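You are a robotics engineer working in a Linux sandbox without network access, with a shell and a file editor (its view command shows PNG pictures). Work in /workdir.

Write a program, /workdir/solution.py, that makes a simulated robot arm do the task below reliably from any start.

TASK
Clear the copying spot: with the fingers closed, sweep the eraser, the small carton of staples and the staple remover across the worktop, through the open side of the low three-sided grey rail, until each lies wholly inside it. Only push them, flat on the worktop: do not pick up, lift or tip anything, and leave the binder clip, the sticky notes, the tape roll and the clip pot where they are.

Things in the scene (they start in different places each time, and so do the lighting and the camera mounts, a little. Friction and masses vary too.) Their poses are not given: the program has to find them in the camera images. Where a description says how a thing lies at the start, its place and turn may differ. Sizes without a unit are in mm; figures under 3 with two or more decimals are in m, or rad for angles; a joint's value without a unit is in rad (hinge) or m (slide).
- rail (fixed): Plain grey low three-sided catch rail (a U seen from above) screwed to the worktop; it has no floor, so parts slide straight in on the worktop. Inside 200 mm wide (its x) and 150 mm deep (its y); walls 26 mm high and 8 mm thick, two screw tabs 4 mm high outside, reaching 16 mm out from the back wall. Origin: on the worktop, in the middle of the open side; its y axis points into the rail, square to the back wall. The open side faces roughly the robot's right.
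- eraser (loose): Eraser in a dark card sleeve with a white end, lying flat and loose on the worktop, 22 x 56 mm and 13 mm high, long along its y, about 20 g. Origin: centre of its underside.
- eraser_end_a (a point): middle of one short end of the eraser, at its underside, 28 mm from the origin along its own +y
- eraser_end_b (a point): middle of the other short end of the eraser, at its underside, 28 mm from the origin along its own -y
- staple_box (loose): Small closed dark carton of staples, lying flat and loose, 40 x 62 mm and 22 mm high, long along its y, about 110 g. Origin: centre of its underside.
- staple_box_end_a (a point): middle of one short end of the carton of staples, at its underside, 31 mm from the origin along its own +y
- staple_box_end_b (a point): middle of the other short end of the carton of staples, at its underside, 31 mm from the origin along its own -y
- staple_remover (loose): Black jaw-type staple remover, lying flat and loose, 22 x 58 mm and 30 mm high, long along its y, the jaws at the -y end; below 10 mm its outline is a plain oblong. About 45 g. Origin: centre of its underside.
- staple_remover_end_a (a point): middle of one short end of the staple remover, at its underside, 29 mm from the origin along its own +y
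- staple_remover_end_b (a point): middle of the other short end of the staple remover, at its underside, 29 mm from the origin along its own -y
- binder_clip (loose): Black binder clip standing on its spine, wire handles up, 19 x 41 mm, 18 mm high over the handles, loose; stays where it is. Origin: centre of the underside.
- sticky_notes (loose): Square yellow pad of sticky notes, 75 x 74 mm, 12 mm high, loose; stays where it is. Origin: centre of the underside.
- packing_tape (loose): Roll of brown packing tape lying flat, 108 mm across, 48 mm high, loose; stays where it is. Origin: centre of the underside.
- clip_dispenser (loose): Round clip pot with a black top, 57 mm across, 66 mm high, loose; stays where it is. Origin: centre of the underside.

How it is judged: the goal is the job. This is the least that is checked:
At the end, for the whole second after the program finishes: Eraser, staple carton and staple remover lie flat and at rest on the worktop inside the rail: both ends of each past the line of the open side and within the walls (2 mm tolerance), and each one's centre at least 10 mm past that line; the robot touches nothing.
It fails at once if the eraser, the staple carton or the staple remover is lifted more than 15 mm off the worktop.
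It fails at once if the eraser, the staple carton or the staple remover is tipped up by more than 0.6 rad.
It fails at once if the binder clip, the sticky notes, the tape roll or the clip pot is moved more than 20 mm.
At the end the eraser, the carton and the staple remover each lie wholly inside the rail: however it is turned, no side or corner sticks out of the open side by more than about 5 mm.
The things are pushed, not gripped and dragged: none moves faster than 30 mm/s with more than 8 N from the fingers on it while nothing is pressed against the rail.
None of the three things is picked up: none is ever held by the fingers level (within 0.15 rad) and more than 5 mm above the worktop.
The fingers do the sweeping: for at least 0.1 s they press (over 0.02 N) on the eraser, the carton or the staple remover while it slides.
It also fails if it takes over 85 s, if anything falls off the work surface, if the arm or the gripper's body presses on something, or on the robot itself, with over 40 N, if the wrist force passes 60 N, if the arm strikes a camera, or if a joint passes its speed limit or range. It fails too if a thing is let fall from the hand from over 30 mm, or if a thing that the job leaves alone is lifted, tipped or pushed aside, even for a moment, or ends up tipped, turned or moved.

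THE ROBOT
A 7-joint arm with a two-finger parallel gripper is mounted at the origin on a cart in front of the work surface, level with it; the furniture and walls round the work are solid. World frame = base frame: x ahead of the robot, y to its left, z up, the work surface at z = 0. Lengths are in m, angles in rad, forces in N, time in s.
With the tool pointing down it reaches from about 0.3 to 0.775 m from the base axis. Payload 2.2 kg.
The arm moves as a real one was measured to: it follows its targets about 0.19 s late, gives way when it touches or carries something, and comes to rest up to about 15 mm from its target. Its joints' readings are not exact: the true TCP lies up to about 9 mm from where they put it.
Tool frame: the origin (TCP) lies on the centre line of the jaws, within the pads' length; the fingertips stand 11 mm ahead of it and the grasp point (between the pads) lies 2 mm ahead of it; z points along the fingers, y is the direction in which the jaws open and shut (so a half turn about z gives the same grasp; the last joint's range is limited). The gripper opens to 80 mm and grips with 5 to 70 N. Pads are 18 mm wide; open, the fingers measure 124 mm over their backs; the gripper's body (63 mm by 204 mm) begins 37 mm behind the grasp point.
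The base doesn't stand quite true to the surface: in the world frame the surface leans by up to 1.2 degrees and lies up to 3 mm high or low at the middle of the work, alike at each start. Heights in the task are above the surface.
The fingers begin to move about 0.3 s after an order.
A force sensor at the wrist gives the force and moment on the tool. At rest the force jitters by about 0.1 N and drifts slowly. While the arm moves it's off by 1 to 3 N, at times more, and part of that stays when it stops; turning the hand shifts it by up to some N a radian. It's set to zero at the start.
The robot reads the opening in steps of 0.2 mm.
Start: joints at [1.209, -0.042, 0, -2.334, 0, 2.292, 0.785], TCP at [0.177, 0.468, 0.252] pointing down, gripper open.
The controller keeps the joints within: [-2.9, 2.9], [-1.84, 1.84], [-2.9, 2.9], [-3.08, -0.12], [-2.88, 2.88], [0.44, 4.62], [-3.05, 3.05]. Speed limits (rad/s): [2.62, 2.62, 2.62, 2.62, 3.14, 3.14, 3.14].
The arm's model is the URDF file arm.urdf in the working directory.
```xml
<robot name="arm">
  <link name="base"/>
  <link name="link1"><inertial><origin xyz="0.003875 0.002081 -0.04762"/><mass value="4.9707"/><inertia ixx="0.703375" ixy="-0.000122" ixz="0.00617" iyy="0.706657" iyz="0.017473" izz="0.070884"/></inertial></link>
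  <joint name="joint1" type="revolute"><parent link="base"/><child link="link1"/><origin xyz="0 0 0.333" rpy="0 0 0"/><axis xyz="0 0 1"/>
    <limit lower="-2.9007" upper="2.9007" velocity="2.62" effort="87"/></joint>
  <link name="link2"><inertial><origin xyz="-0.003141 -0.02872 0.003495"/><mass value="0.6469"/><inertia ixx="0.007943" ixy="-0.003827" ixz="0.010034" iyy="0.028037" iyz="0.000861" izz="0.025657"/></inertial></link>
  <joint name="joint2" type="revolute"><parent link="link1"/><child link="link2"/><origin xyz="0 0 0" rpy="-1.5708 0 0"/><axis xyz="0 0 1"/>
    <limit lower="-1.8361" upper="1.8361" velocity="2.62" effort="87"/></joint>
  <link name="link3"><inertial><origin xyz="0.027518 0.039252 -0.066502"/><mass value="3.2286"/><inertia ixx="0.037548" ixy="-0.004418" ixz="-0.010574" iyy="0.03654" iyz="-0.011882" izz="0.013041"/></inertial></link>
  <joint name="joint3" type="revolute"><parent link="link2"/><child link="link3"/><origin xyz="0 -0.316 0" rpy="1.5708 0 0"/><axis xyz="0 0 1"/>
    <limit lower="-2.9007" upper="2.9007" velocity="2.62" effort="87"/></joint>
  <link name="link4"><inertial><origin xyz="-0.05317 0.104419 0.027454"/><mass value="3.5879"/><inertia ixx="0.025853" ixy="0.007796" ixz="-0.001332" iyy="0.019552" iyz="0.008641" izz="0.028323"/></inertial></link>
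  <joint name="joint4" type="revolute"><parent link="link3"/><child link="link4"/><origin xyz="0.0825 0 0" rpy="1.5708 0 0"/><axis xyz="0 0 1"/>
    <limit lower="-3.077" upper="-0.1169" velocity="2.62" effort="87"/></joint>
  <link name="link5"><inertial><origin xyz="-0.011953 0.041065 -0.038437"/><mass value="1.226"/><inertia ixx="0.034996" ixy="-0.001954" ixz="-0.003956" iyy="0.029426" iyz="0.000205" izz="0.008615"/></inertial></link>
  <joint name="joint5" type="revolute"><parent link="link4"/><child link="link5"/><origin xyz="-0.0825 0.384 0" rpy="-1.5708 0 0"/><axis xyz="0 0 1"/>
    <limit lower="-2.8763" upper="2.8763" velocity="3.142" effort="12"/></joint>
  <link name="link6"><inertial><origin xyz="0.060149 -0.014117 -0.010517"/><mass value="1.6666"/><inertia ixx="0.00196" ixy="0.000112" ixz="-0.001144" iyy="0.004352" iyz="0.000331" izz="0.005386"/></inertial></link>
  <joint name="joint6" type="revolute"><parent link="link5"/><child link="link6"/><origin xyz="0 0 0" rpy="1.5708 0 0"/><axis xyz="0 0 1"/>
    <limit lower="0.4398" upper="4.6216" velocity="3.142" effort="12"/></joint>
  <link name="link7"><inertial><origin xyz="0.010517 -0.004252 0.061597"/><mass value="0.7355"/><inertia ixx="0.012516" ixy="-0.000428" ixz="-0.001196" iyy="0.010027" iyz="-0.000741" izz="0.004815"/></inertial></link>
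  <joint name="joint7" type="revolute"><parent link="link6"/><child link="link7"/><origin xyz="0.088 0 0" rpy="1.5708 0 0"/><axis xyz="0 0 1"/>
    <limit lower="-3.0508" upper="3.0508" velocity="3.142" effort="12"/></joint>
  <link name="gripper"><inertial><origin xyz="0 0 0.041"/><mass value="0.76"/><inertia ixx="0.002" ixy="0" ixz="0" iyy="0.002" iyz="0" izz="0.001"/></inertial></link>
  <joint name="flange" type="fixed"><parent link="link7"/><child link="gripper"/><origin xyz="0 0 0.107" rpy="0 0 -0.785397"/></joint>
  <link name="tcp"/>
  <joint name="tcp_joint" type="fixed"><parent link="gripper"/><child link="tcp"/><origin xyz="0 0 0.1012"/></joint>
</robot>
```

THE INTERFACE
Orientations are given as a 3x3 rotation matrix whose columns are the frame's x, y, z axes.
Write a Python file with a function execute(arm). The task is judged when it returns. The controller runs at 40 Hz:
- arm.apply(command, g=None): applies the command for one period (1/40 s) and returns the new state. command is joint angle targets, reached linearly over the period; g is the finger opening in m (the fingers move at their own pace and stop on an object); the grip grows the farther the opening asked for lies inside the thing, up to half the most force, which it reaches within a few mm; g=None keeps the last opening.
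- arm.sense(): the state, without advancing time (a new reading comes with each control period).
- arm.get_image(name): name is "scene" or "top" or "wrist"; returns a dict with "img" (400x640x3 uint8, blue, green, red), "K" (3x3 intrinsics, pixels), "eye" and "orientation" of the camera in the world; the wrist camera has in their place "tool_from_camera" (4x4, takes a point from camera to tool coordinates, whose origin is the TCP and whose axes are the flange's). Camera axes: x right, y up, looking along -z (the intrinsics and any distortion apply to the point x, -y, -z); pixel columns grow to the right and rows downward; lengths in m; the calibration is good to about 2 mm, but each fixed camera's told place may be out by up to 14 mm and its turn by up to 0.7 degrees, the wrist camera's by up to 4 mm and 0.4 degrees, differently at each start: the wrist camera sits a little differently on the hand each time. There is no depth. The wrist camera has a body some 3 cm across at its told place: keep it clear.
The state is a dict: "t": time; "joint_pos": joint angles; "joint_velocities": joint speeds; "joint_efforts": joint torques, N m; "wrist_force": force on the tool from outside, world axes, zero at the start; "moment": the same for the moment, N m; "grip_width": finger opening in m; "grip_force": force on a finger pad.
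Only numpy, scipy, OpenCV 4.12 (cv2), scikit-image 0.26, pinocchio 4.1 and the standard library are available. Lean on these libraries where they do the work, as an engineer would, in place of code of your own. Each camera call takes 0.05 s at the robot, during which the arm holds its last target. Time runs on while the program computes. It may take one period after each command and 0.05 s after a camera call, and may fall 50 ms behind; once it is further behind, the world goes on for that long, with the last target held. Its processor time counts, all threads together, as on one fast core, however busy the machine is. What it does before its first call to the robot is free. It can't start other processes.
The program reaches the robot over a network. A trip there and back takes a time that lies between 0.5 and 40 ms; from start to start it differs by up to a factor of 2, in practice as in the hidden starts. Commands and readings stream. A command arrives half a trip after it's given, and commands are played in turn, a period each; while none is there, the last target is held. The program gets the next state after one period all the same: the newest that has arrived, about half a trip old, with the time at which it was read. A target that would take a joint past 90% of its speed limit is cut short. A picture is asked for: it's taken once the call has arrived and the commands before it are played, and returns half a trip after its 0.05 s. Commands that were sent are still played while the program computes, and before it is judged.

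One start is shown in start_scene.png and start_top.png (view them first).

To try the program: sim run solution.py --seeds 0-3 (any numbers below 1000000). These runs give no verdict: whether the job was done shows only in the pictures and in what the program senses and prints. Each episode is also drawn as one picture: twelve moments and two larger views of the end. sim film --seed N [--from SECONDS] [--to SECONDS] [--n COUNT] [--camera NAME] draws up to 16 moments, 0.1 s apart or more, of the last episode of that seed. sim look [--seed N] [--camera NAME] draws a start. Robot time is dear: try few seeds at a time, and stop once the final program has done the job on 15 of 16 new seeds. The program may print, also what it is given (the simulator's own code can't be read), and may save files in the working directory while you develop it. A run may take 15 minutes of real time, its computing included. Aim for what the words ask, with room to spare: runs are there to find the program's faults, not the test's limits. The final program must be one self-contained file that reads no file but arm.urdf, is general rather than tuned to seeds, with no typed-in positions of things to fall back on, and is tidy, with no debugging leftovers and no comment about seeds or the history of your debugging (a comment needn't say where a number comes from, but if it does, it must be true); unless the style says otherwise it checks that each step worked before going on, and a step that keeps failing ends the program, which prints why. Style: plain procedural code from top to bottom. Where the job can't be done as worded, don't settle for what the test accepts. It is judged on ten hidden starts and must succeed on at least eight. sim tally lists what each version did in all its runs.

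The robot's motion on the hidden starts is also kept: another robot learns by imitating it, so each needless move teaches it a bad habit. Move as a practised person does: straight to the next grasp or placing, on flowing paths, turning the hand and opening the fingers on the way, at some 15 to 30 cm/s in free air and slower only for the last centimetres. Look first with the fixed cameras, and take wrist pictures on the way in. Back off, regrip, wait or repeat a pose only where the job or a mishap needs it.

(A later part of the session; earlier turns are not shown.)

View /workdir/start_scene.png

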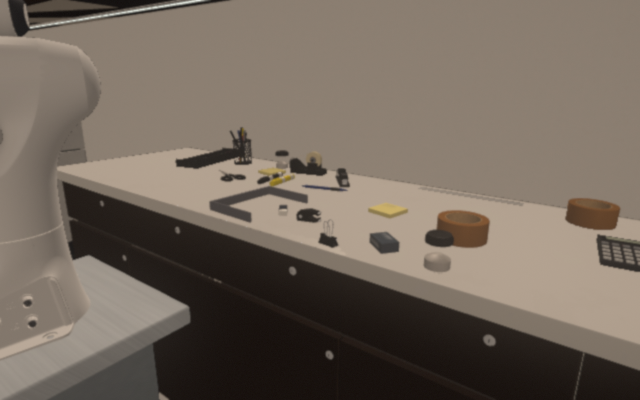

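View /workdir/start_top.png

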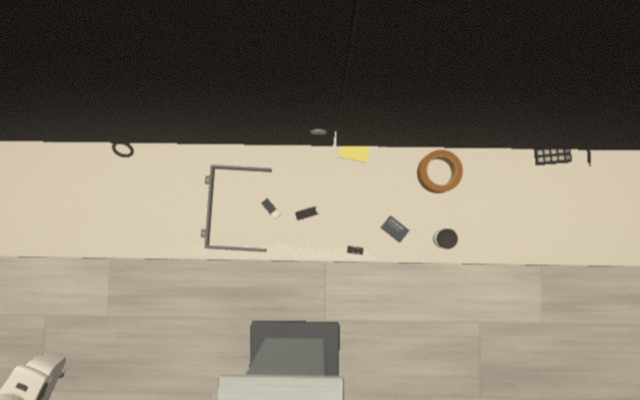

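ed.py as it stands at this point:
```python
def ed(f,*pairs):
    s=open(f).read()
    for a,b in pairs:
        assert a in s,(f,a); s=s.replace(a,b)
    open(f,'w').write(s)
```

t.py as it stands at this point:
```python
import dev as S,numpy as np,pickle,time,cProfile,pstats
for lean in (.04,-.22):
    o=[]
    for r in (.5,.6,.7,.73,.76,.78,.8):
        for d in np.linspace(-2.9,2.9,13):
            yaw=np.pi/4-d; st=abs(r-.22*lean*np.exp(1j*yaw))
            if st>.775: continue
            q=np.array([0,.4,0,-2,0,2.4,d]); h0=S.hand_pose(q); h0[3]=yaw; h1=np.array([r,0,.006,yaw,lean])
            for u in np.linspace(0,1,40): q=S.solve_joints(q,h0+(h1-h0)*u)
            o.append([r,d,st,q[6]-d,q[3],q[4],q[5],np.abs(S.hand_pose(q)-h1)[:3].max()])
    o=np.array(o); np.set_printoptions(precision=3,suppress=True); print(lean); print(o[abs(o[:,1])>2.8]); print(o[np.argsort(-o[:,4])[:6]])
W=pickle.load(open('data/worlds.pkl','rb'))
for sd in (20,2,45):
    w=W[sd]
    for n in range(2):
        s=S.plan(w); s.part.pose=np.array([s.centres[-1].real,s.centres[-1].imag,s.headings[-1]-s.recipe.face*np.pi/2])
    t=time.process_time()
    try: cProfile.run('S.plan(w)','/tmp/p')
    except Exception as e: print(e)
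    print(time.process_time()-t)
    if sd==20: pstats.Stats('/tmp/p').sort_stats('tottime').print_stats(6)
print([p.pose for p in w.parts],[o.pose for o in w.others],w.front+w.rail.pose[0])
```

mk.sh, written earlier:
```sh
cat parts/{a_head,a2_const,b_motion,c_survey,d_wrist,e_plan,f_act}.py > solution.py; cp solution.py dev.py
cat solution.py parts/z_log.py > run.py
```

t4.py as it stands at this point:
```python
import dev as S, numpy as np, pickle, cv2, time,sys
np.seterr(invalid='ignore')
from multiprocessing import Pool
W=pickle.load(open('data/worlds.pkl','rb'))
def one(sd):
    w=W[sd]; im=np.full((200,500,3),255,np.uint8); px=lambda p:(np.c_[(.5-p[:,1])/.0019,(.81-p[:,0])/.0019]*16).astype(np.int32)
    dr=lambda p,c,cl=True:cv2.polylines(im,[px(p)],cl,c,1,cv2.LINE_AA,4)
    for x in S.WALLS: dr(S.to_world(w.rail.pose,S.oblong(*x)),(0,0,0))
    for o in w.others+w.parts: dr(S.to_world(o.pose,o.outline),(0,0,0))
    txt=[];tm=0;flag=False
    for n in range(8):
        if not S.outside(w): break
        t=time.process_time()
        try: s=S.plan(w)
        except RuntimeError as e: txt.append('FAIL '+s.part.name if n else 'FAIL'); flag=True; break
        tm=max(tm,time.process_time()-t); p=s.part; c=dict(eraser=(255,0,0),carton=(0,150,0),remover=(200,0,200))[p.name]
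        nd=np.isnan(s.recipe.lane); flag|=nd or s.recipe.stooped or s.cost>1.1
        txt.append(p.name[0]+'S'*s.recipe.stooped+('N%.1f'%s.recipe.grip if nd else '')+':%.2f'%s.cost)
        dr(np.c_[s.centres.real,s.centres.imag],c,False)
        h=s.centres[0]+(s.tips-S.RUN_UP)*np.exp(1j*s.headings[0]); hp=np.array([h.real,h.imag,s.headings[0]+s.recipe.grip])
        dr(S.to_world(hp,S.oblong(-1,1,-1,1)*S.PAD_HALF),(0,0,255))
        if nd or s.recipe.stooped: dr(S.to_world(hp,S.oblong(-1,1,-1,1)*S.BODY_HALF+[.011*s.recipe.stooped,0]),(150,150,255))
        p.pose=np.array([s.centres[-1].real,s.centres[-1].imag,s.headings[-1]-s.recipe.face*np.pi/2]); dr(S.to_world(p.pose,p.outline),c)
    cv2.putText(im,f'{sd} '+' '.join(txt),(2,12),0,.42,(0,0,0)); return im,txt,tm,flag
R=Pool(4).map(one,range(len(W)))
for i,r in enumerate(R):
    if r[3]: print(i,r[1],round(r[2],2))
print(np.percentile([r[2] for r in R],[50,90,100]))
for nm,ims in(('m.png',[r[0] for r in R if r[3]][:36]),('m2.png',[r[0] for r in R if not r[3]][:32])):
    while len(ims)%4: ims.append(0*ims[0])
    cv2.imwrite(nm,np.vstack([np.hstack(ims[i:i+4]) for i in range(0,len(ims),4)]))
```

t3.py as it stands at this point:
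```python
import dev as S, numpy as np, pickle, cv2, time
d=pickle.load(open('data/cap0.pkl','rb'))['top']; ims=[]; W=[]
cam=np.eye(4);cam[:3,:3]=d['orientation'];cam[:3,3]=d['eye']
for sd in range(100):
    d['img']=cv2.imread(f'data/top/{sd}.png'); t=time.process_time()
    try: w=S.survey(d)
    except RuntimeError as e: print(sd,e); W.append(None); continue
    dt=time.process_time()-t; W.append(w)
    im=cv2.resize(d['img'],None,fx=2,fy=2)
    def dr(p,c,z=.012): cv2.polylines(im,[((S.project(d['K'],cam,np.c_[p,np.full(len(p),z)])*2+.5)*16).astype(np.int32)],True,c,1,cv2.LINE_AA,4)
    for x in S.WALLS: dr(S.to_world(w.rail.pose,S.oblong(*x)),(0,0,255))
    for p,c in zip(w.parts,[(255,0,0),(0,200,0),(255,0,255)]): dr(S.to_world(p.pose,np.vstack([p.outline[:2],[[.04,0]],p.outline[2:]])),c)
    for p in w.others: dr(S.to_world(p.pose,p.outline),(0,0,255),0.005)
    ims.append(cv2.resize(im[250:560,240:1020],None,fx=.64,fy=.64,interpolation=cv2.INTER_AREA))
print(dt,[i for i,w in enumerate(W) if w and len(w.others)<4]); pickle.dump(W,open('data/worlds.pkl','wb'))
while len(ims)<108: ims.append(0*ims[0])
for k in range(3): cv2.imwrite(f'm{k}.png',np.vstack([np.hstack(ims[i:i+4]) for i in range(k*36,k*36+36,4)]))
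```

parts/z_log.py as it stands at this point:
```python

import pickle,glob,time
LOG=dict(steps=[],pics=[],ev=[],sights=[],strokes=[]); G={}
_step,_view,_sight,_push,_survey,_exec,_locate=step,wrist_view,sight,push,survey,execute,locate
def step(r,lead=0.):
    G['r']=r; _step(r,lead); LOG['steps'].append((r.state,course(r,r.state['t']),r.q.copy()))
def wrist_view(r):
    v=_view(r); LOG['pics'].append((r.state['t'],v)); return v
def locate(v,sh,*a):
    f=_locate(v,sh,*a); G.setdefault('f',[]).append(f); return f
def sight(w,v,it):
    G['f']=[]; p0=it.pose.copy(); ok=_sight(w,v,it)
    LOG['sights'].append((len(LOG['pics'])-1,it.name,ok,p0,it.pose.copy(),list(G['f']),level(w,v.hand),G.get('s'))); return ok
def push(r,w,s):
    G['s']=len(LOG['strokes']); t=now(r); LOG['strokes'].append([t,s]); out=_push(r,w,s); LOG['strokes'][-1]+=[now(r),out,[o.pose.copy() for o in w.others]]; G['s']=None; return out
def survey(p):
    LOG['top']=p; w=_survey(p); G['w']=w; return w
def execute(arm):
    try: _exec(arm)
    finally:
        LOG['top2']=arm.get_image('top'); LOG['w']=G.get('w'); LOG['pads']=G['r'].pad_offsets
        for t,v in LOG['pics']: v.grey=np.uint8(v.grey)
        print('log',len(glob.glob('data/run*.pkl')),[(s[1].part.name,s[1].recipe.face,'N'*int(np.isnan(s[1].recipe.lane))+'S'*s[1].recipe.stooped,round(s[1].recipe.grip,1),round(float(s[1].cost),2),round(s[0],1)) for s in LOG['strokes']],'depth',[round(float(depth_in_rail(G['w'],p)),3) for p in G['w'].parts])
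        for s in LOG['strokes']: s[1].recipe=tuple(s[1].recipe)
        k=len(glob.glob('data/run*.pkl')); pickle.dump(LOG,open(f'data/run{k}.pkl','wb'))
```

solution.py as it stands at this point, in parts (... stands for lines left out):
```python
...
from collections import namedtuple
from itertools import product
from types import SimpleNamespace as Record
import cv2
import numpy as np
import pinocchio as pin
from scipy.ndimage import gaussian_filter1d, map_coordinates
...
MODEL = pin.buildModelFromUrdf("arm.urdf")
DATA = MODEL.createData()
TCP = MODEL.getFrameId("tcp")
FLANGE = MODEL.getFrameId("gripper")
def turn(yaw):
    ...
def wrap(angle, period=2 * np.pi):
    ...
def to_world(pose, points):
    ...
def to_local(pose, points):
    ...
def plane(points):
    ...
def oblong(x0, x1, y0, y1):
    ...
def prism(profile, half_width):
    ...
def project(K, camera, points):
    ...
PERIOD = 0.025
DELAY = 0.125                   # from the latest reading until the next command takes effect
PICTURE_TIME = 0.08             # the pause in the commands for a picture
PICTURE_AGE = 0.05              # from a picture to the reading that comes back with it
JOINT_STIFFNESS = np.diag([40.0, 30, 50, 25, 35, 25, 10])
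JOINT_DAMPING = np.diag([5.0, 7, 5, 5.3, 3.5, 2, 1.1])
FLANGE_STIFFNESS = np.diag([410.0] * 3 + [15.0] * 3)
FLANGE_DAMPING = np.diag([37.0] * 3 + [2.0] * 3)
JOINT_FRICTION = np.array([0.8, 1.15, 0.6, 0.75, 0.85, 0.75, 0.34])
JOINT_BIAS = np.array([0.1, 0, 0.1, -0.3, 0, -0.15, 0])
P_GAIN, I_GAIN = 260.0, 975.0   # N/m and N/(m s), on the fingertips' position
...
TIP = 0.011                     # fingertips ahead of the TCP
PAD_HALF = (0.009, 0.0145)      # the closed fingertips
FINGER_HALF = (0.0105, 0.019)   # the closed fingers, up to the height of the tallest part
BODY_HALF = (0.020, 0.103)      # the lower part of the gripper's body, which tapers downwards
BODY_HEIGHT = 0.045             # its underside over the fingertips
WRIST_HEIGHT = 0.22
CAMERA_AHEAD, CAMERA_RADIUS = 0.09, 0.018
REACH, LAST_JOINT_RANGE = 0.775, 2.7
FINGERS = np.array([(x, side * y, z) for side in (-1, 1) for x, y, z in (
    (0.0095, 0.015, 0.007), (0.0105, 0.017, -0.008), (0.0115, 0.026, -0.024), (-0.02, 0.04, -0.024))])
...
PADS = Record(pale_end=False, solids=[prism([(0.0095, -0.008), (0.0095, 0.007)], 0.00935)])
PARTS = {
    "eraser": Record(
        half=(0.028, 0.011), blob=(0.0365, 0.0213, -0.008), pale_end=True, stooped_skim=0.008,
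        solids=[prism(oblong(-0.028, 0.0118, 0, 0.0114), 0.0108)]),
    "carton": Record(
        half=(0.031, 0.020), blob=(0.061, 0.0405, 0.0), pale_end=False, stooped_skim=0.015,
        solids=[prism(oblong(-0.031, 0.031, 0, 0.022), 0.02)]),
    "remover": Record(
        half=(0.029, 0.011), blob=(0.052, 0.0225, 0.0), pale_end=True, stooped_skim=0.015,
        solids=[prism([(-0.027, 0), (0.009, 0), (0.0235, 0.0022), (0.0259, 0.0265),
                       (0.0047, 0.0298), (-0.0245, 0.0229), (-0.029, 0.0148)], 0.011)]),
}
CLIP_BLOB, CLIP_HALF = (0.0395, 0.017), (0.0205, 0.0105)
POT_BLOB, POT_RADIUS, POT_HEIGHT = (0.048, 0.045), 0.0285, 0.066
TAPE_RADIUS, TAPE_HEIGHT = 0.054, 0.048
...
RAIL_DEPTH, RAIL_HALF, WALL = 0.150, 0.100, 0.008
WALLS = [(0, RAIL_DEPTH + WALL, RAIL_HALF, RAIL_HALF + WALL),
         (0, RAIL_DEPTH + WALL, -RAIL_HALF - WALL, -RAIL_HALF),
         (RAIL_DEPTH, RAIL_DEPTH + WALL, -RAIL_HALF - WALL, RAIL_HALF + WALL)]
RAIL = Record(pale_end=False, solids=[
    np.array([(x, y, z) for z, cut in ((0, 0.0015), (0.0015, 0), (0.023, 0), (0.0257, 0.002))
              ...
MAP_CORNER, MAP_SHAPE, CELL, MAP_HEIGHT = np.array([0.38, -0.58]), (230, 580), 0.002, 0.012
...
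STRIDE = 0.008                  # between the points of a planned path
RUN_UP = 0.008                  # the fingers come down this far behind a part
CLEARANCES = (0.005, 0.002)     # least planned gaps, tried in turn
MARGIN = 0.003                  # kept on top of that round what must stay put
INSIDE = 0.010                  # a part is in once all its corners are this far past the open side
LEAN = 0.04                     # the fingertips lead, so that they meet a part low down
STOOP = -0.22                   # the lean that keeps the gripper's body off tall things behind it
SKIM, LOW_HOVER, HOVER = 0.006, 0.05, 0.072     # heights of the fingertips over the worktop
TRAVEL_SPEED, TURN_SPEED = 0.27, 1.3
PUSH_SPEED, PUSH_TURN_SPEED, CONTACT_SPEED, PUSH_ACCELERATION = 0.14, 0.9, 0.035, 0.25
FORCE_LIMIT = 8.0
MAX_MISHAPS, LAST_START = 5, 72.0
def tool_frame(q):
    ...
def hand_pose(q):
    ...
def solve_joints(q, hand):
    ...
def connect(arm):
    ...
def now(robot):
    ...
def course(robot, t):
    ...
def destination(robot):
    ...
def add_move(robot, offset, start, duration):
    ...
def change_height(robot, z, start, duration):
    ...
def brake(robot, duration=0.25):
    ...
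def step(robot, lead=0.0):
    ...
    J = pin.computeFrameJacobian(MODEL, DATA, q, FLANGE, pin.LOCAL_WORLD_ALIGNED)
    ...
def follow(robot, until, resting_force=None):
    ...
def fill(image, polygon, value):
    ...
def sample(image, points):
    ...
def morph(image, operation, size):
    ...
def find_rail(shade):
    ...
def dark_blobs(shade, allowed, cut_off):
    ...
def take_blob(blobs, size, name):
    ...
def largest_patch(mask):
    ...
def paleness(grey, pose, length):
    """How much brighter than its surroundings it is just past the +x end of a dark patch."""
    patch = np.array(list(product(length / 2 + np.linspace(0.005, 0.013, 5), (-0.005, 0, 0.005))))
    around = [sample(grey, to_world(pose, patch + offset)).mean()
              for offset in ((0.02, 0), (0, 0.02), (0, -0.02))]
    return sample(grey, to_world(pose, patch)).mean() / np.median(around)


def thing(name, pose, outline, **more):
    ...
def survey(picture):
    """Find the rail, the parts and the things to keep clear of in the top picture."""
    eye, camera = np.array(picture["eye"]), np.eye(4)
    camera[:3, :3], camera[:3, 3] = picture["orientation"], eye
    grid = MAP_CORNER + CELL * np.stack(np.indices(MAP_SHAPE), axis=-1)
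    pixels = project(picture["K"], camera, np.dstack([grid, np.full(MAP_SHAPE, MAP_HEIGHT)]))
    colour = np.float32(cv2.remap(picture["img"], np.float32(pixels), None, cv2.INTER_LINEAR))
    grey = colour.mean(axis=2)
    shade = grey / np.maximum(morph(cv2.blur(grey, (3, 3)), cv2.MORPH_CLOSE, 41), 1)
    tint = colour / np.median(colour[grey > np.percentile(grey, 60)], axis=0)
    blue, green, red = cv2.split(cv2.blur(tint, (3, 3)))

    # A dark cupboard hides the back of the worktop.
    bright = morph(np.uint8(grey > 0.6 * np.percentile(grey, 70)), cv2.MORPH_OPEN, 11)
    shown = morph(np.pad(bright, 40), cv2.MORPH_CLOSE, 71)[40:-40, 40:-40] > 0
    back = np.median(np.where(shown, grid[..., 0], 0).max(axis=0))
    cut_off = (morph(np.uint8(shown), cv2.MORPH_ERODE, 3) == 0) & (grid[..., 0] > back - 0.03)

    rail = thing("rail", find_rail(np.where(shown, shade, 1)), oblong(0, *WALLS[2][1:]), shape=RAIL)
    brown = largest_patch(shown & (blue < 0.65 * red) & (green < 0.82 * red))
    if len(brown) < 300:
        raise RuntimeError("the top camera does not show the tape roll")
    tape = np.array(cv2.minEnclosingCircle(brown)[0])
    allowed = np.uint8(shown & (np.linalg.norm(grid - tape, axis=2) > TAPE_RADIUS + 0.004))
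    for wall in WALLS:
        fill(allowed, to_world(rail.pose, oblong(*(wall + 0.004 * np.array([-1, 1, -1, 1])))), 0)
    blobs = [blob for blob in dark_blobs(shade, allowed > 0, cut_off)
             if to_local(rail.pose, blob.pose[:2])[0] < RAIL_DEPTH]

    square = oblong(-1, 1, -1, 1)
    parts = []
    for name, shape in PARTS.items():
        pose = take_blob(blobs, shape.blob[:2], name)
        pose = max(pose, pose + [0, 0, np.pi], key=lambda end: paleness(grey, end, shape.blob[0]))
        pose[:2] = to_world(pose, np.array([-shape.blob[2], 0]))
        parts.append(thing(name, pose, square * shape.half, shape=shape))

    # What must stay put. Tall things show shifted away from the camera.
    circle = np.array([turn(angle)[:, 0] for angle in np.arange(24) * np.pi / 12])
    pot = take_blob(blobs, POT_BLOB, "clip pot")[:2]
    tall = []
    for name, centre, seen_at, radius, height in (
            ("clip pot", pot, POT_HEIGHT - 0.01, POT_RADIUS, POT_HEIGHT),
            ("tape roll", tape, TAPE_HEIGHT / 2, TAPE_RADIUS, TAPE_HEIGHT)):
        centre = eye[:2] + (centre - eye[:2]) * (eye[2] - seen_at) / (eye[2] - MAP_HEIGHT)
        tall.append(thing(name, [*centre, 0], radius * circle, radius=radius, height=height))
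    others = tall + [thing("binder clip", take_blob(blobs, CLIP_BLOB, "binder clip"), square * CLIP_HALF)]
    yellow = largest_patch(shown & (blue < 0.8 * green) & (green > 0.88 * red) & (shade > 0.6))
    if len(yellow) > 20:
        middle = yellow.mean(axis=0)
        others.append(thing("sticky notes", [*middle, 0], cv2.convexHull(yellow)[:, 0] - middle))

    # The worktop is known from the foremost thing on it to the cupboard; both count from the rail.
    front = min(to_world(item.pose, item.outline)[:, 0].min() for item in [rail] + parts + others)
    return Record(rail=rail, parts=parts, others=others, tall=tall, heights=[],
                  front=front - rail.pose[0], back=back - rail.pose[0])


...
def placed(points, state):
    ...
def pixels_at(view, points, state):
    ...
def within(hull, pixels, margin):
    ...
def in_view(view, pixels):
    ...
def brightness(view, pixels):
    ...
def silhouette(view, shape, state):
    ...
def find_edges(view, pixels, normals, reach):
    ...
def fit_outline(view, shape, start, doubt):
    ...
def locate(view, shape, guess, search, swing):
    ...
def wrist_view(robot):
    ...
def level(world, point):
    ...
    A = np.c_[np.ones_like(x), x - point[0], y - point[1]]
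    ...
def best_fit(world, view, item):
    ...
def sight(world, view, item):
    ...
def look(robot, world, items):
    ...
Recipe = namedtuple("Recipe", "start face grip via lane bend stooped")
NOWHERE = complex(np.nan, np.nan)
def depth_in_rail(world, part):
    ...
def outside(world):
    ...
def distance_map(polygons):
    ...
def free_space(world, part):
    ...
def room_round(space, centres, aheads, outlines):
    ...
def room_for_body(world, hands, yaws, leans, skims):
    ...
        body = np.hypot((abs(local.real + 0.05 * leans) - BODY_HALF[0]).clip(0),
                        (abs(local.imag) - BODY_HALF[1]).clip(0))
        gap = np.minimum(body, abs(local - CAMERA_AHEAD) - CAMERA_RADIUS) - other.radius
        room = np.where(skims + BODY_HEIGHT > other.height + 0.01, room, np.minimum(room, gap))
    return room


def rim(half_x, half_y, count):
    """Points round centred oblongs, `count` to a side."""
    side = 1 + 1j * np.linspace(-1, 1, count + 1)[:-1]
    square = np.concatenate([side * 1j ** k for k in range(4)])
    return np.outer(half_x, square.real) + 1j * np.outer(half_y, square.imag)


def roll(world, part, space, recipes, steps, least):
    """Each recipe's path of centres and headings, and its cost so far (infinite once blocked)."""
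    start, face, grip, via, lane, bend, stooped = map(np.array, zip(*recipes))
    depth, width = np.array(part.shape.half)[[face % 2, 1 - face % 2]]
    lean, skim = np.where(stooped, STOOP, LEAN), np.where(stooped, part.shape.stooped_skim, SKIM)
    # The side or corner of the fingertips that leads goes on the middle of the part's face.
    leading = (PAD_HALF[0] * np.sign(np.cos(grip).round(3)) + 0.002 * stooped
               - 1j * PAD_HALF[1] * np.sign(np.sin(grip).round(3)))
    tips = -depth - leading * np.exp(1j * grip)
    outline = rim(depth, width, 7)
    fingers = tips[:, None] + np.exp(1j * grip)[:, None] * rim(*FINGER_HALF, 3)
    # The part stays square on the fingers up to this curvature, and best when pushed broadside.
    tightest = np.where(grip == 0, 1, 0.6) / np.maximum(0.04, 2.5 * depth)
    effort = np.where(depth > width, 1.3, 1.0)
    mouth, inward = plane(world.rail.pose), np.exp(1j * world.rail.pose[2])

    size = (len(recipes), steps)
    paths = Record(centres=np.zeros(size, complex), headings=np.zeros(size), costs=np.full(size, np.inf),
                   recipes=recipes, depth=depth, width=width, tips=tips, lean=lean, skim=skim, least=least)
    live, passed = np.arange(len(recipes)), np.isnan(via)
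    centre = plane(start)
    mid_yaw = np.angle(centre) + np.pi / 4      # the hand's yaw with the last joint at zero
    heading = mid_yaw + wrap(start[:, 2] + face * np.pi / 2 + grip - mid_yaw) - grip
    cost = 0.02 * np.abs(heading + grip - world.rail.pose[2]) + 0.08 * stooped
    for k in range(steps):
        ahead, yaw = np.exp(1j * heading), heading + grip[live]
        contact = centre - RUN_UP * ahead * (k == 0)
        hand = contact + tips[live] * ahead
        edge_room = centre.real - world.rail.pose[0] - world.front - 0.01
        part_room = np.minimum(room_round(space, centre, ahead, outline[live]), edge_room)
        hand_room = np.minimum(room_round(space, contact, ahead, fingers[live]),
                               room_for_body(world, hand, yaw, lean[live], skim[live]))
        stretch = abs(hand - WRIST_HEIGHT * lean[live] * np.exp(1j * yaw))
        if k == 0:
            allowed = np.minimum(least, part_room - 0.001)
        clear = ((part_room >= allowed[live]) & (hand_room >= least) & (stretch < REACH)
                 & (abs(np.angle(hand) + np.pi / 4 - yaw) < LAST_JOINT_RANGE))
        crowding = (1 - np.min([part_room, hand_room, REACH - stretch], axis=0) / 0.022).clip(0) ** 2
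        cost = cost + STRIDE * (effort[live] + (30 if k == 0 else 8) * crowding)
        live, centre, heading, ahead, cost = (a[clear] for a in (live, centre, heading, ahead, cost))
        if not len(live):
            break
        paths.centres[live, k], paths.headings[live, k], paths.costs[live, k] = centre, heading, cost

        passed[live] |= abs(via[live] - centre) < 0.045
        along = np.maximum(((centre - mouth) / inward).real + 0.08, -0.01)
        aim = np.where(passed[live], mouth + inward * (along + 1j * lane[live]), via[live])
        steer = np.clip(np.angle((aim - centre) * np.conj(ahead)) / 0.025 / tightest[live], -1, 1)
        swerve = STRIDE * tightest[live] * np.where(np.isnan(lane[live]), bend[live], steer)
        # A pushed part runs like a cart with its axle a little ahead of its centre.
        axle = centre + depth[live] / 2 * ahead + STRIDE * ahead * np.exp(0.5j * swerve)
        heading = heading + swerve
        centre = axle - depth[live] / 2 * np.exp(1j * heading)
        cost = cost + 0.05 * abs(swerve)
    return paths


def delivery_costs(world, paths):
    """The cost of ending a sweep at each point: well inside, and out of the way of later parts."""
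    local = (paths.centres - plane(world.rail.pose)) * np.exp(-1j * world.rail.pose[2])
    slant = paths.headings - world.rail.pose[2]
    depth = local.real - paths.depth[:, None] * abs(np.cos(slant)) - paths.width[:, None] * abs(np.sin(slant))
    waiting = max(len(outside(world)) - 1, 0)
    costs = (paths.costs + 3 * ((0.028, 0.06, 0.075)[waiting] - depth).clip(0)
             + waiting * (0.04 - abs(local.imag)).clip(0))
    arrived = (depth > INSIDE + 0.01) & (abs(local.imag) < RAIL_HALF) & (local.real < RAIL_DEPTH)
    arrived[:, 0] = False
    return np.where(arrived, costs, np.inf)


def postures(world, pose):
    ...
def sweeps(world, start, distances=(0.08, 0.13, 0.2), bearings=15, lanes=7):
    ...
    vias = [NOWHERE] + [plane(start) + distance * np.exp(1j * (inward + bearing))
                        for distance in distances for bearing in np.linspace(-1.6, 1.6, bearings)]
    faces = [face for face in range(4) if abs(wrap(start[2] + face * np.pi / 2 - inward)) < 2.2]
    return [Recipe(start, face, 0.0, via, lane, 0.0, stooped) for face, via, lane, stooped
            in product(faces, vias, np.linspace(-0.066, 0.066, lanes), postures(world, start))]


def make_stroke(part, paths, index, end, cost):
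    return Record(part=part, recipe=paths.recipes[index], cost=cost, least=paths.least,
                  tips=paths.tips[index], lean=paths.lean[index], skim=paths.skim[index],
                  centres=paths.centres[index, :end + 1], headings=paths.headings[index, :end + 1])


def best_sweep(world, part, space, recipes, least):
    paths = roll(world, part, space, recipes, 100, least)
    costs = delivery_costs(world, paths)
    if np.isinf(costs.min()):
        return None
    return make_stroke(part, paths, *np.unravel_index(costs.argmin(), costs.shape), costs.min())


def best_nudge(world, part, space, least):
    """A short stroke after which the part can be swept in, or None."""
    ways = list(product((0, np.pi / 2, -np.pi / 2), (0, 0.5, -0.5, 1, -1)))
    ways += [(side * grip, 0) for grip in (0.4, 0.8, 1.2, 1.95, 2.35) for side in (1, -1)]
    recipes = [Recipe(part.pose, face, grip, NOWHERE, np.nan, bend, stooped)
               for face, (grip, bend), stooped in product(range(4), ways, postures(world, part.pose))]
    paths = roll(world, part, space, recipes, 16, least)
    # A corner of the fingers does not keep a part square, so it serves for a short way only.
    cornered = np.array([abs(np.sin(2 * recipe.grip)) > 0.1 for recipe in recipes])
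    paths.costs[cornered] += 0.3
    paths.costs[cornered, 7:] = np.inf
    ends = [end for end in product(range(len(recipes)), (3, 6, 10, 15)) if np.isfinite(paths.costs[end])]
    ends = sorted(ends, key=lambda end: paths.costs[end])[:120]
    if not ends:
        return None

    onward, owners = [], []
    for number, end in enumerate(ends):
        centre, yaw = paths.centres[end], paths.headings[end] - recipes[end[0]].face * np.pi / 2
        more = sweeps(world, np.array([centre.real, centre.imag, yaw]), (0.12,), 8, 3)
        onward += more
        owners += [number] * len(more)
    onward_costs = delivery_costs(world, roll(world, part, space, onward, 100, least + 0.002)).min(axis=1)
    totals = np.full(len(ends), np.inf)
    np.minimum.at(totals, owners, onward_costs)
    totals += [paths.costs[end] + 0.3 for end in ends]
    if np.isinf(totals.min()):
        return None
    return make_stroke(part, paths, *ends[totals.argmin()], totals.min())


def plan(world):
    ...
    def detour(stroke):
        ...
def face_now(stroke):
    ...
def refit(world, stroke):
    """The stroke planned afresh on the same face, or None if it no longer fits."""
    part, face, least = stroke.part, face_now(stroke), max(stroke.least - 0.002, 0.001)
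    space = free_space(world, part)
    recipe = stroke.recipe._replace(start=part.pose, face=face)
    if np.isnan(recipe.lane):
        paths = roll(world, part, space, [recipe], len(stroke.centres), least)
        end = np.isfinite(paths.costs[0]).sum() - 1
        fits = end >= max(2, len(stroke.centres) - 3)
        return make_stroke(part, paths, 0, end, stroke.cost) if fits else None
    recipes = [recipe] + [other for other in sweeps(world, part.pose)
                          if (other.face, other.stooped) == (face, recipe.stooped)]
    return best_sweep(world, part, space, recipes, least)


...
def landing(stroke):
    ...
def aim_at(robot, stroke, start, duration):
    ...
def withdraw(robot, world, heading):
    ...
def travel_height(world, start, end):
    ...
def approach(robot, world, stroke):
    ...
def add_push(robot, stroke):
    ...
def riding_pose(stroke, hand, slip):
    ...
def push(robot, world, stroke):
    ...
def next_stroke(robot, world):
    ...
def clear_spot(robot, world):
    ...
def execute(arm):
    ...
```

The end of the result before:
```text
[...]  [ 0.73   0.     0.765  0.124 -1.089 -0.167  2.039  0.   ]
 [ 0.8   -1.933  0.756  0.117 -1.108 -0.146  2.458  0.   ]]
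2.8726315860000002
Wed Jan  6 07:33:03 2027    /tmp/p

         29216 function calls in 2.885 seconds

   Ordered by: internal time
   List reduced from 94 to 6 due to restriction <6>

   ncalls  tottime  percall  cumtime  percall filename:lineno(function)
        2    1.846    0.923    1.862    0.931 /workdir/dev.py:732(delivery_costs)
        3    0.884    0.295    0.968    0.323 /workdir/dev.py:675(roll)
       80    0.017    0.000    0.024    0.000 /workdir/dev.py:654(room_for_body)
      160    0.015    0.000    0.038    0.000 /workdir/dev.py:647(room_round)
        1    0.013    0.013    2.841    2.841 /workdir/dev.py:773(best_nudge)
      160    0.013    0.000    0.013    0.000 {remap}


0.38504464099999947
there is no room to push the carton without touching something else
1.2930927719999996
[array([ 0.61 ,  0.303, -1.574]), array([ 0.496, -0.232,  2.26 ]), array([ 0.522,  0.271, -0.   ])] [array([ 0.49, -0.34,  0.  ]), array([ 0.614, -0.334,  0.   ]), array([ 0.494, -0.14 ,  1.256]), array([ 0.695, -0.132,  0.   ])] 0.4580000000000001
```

```bash
cd /workdir; python3 - <<'E'
from ed import ed
ed('solution.py',
("REACH, LAST_JOINT_RANGE = 0.775, 2.8","REACH, LAST_JOINT_RANGE = 0.775, 2.92"),
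("def rim(half_x","""def arm_limits(hands, yaws, leans):
    \"\"\"The reach to spare at each hand pose, and whether the wrist's joints can take it.\"\"\"
    wrists = hands - WRIST_HEIGHT * leans * np.exp(1j * yaws)
    relative_yaw = wrap(yaws - np.angle(wrists) - np.pi / 4) + np.pi / 4
    # The angle between the fingers and the forearm, which slopes more the farther it reaches.
    bend = 0.33 + 2.1 * (abs(wrists) - 0.5) - leans * np.exp(1j * relative_yaw)
    last_joint = np.angle(wrists) + np.pi / 4 - yaws + 0.9 * np.angle(bend)
    return REACH - abs(wrists), (abs(last_joint) < LAST_JOINT_RANGE) & (bend.real > 0.12)


def rim(half_x"""),
("""    size = (len(recipes), steps)
    paths = Record(centres=np.zeros(size, complex), headings=np.zeros(size), costs=np.full(size, np.inf),
                   recipes=recipes, depth=depth, width=width, tips=tips, lean=lean, skim=skim, least=least)
    live, passed = np.arange(len(recipes)), np.isnan(via)
""","""    live, passed, points = np.arange(len(recipes)), np.isnan(via), []
"""),
('''"""Each recipe's path of centres and headings, and its cost so far (infinite once blocked)."""''','''"""The points the recipes get to unblocked: for each, whose it is, its step, pose and cost so far."""'''),
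("        stretch = abs(hand - WRIST_HEIGHT * lean[live] * np.exp(1j * yaw))\n","        spare, possible = arm_limits(hand, yaw, lean[live])\n"),
("""        clear = ((part_room >= allowed[live]) & (hand_room >= least) & (stretch < REACH)
                 & (abs(np.angle(hand) + np.pi / 4 - yaw) < LAST_JOINT_RANGE))
""","""        clear = (part_room >= allowed[live]) & (hand_room >= least) & (spare > 0) & possible
"""),("REACH - stretch]","spare]"),
("""        if not len(live):
            break
        paths.centres[live, k], paths.headings[live, k], paths.costs[live, k] = centre, heading, cost
""","""        points.append((live, np.full(len(live), k), centre, heading, cost))
        if not len(live):
            break
"""),
("""        cost = cost + 0.05 * abs(swerve)
    return paths
""","""        cost = cost + 0.05 * abs(swerve)
    owners, counts, centres, headings, costs = map(np.concatenate, zip(*points))
    return Record(owners=owners, steps=counts, centres=centres, headings=headings, costs=costs, least=least,
                  recipes=recipes, depth=depth, width=width, tips=tips, lean=lean, skim=skim)
"""),
("""    depth = local.real - paths.depth[:, None] * abs(np.cos(slant)) - paths.width[:, None] * abs(np.sin(slant))
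""","""    depth = (local.real - paths.depth[paths.owners] * abs(np.cos(slant))
             - paths.width[paths.owners] * abs(np.sin(slant)))
"""),
("    arrived[:, 0] = False\n    return np.where(arrived, costs","    return np.where(arrived & (paths.steps > 0), costs"),
("""def make_stroke(part, paths, index, end, cost):
    return Record(part=part, recipe=paths.recipes[index], cost=cost, least=paths.least,
                  tips=paths.tips[index], lean=paths.lean[index], skim=paths.skim[index],
                  centres=paths.centres[index, :end + 1], headings=paths.headings[index, :end + 1])
""","""def make_stroke(part, paths, end, cost):
    owner = paths.owners[end]
    way = (paths.owners == owner) & (paths.steps <= paths.steps[end])
    return Record(part=part, recipe=paths.recipes[owner], cost=cost, least=paths.least,
                  tips=paths.tips[owner], lean=paths.lean[owner], skim=paths.skim[owner],
                  centres=paths.centres[way], headings=paths.headings[way])
"""),
("""    if np.isinf(costs.min()):
        return None
    return make_stroke(part, paths, *np.unravel_index(costs.argmin(), costs.shape), costs.min())
""","""    return make_stroke(part, paths, costs.argmin(), costs.min()) if np.isfinite(costs).any() else None
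"""),
("""for recipe in recipes])
    paths.costs[cornered] += 0.3
    paths.costs[cornered, 7:] = np.inf
    ends = [end for end in product(range(len(recipes)), (3, 6, 10, 15)) if np.isfinite(paths.costs[end])]
    ends.sort(key=lambda end: paths.costs[end])
""","""for recipe in recipes])[paths.owners]
    costs = paths.costs + 0.3 + 0.3 * cornered
    ends = np.flatnonzero(np.isin(paths.steps, (3, 6, 10, 15)) & ~(cornered & (paths.steps > 6)))
    ends = ends[costs[ends].argsort()]
"""),
("""        onward, owners = [], []
""","""        onward, nudges = [], []
"""),
("""            centre, yaw = paths.centres[end], paths.headings[end] - recipes[end[0]].face * np.pi / 2
""","""            centre = paths.centres[end]
            yaw = paths.headings[end] - recipes[paths.owners[end]].face * np.pi / 2
"""),("owners += [end]","nudges += [end]"),
("""        totals = delivery_costs(world, roll(world, part, space, onward, 100, least + 0.002)).min(axis=1)
        totals += [paths.costs[end] + 0.3 for end in owners]
        if np.isfinite(totals.min()):
            return make_stroke(part, paths, *owners[totals.argmin()], totals.min())
""","""        after = roll(world, part, space, onward, 100, least + 0.002)
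        nudges = np.array(nudges)[after.owners]
        totals = costs[nudges] + delivery_costs(world, after)
        if np.isfinite(totals).any():
            return make_stroke(part, paths, nudges[totals.argmin()], totals.min())
"""),
("""        end = np.isfinite(paths.costs[0]).sum() - 1
        fits = end >= max(2, len(stroke.centres) - 3)
        return make_stroke(part, paths, 0, end, stroke.cost) if fits else None
""","""        fits = len(paths.steps) >= max(3, len(stroke.centres) - 2)
        return make_stroke(part, paths, -1, stroke.cost) if fits else None
"""),
("""            room = np.where(skims + underside > other.height + 0.01, room, np.minimum(room, gap - other.radius))
""","""            low = skims + underside < other.height + 0.01
            room[low] = np.minimum(room, gap - other.radius)[low]
"""),
("    relative_yaw = wrap(yaws - np.angle(wrists) - np.pi / 4) + np.pi / 4\n",""),("np.exp(1j * relative_yaw)","np.exp(1j * (yaws - np.angle(wrists)))"),
)
E
bash mk.sh
cat > t.py <<'E'
import dev as S,numpy as np
for lean in (.04,-.22):
    o=[]
    for r in (.46,.5,.6,.7,.76):
        for d in np.linspace(-2.9,2.9,13):
            yaw=np.pi/4-d; wr=r-.22*lean*np.exp(1j*yaw)
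            if abs(wr)>.775: continue
            q=np.array([0,.4,0,-2,0,2.4,d]); h0=S.hand_pose(q); h0[3]=yaw; h1=np.array([r,0,.006,yaw,lean])
            for u in np.linspace(0,1,40): q=S.solve_joints(q,h0+(h1-h0)*u)
            for sg in(1,):
              bend=.33+2.1*(abs(wr)-.5)+lean*np.exp(1j*(yaw-np.angle(wr)))
              o.append([r,d,q[6]-d,np.angle(wr),np.angle(bend),bend.real,q[4]])
    o=np.array(o); o=o[o[:,5]>.12]; A=o[:,3:5]; c=np.linalg.lstsq(A,o[:,2],rcond=None)[0]; print(lean,c,abs(A@c-o[:,2]).max(),abs(o[:,3]-.9*o[:,4]-o[:,2]).max(),abs(o[:,3]+.9*o[:,4]-o[:,2]).max())
E
python3 t.py
```

```text
0.04 [ 0.01389829 -1.03934644] 0.029147101440929135 0.03057957270617162 0.28920784158118584
-0.22 [7.55002709 0.13573901] 1.0947497760698581 1.0990475195949578 1.3843212072884343
```

```bash
cd /workdir; sed -i 's/-.5)+lean/-.5)-lean/' t.py; python3 t.py; sed -i 's/range(100)/range(220)/; s/while len(ims)<108/ims=ims[112:]\nwhile len(ims)<108/' t3.py; python3 t3.py
python3 - <<'E'
from ed import ed
ed('t4.py',("        nd=np.isnan","""        if 1:
            rb=S.Record(state=dict(t=0),moves=[],origin=np.r_[S.landing(s)[:2],.006,S.landing(s)[2],s.lean]); c0,e0=S.add_push(rb,s)
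            h=rb.origin; q=np.array([np.arctan2(h[1],h[0]),.4,0,-2,0,2.4,np.arctan2(h[1],h[0])+np.pi/4-h[3]]); h0=S.hand_pose(q); h0[3]=h[3]
            for u in np.linspace(0,1,20): q=S.solve_joints(q,h0+(h-h0)*u)
            Q=[q]
            for tt in np.arange(0,e0,.05): Q.append(S.solve_joints(Q[-1],S.course(rb,tt)))
            Q=np.array(Q); sp=(abs(np.diff(Q,axis=0))/.05/[2.62,2.62,2.62,2.62,3.14,3.14,3.14]).max()
            if sp>.6 or abs(Q[:,6]).max()>2.85: txt.append('!!sp%.2f q7 %.2f q5 %.2f'%(sp,abs(Q[:,6]).max(),abs(Q[:,4]).max())); flag=True
        nd=np.isnan"""),("flag|=nd or s.recipe.stooped or s.cost>1.1","flag|=nd or s.cost>1.1 or s.least<.004"),("'S'*s.recipe.stooped+","'S'*s.recipe.stooped+'L'*(s.least<.004)+"),("Pool(4)","Pool(3)"))
E
OMP_NUM_THREADS=1 python3 t4.py
```

View /workdir/m0.png

```text
0.04 [-0.28656285  1.07964628] 0.006388556687454507 0.30095822261305893 0.013109252905852901
-0.22 [0.66028474 0.90136915] 0.04780961872573697 1.5318989244254362 0.06912095957230707
116 the top camera does not show the tape roll
0.17340556199999924 []
multiprocessing.pool.RemoteTraceback: 
"""
Traceback (most recent call last):
  File "/workdir/t4.py", line 8, in one
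    for x in S.WALLS: dr(S.to_world(w.rail.pose,S.oblong(*x)),(0,0,0))
                                    ^^^^^^
AttributeError: 'NoneType' object has no attribute 'rail'
"""

The above exception was the direct cause of the following exception:

Traceback (most recent call last):
  File "/workdir/t4.py", line 33, in <module>
    R=Pool(3).map(one,range(len(W)))
AttributeError: 'NoneType' object has no attribute 'rail'
```

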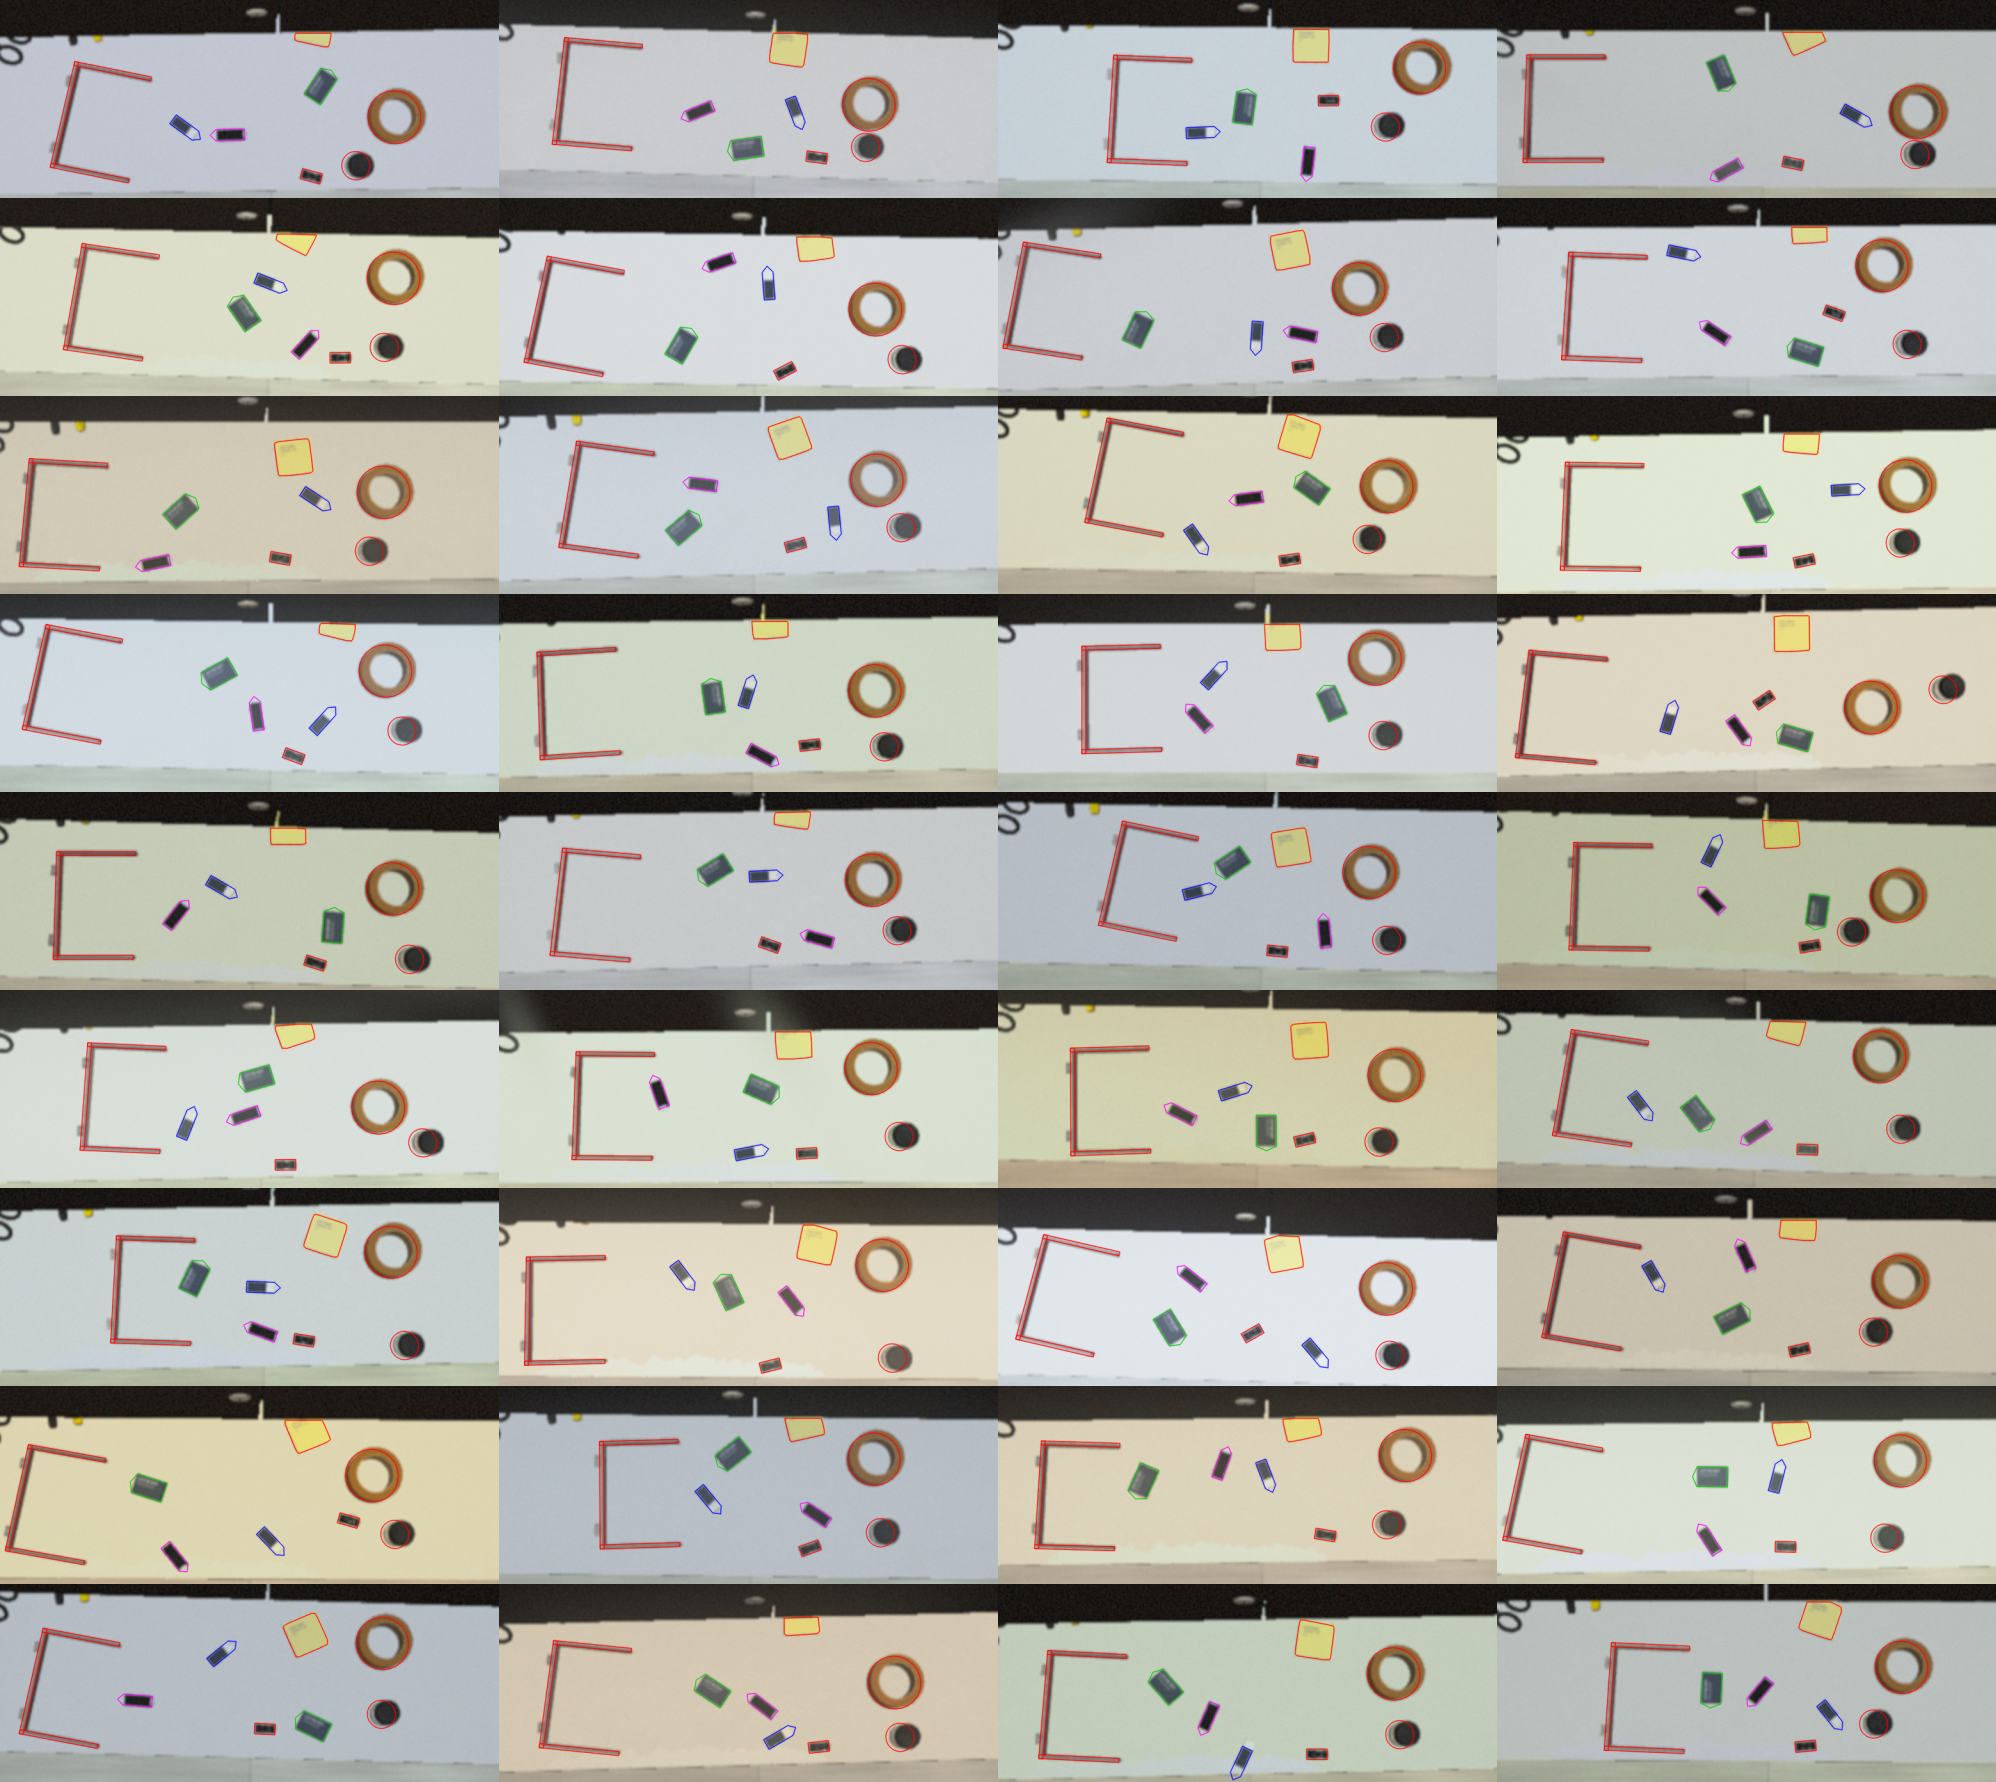

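```bash
cd /workdir; python3 - <<'E'
from ed import ed
ed('solution.py',
("    blue, green, red = cv2.split(cv2.blur(tint, (3, 3)))\n","    blue, green, red = cv2.split(cv2.blur(tint, (3, 3)))\n    warm, orange = blue < 0.82 * red, red - green > 0.3 * (red - blue)\n"),
("shown & (blue < 0.65 * red) & (green < 0.82 * red)","shown & warm & orange"),
("shown & (blue < 0.8 * green) & (green > 0.88 * red) & (shade > 0.6)","shown & warm & ~orange & (shade > 0.6)"),
("/ np.median(around)","/ max(around)"))
E
bash mk.sh; cp data/worlds.pkl /tmp/old.pkl; python3 t3.py
cat > t.py <<'E'
import dev as S,numpy as np,pickle,cv2,glob
A,B=[pickle.load(open(f,'rb')) for f in('/tmp/old.pkl','data/worlds.pkl')]
for i,(a,b) in enumerate(zip(A,B)):
    if a is None: continue
    d=[np.linalg.norm(x.pose[:2]-y.pose[:2])*1e3 for x,y in zip(a.parts[:2]+a.others,b.parts[:2]+b.others)]
    if max(d[:5])>2 or d[5]>5 or len(b.others)<4: print(i,np.round(d,1))
R=S.Record(pale_end=False,solids=[S.prism(S.oblong(.012,.0275,0,.011),.0103)])
def rub(v,st):
    p,n=S.silhouette(v,R,st); px=S.pixels_at(v,p,st); k=(p[:,0]>.015)&S.in_view(v,px)
    if k.sum()<10: return np.nan
    pr=S.brightness(v,px[k][:,None]+np.arange(-4,5.)[:,None]*n[k][:,None]); pr=(pr[:-2]+pr[1:-1]+pr[2:])/3
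    return np.median(np.ptp(pr,axis=1)/pr.max(1))
for f in sorted(glob.glob('/tmp/run*.pkl'))+sorted(glob.glob('data/run*.pkl')):
    L=pickle.load(open(f,'rb')); o=[]
    for i,name,ok,p0,p1,fs,lev,k in L['sights']:
        v=L['pics'][i][1]
        if name=='eraser' and ok and v.hand[2]>.03:
            v.grey=np.float32(v.grey); st=max([x for x in fs if x],key=lambda x:x.match).state; s2=np.r_[S.to_world(st,np.array([-.0162,0])),st[2]+np.pi,st[3]]
            o.append('%.3f/%.3f'%(rub(v,st),rub(v,s2)))
    print(f,*o)
E
python3 t.py
```

```text
0.16509602499999687 []
14 [0.  0.  0.  2.5 0.  0.3]
19 [0.  0.  0.  2.9 0.  0.1]
26 [0.  0.  0.  2.2 0.  0.1]
41 [0.  0.  0.  2.2 0.  0.3]
63 [0.  0.  0.  2.4 0.  0.5]
64 [0.  0.  0.  2.1 0.  0.4]
66 [0.  0.  0.  2.6 0.  0. ]
71 [0.  0.  0.  3.9 0.  0.5]
92 [0.  0.  0.  2.2 0.  0.5]
131 [0.  0.  0.  2.2 0.  0.1]
147 [16.   0.   0.   0.8  0.   0.1]
154 [0.  0.  0.  2.2 0.  0.5]
167 [0.  0.  0.  2.1 0.  0.5]
171 [0.  0.  0.  2.5 0.  0.1]
213 [0.  0.  0.  2.2 0.  0.3]
217 [0.  0.  0.  7.  0.  0.3]
/tmp/run0.pkl 0.147/0.017 0.165/0.017 0.183/0.013 0.174/0.014 0.177/0.013
/tmp/run1.pkl 0.106/0.013 0.194/0.011 0.230/0.011 0.178/0.015
/tmp/run2.pkl 0.527/0.014 0.579/0.015 0.518/0.016 0.492/0.016 0.267/0.015 0.230/0.015 0.216/0.014
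/tmp/run3.pkl nan/0.019 0.249/0.018 0.250/0.018 0.210/0.014 0.153/0.015
/tmp/run4.pkl 0.289/0.012 0.317/0.012 0.259/0.015 0.283/0.017 0.252/0.018 0.244/0.015 0.190/0.011
data/run0.pkl 0.139/0.020 0.549/0.017 0.616/0.015 0.212/0.022 0.180/0.015 0.178/0.015
data/run1.pkl 0.159/0.015 0.149/0.016 0.139/0.012 0.117/0.012
data/run2.pkl 0.142/0.017 0.141/0.019 0.176/0.014 0.558/0.013
```

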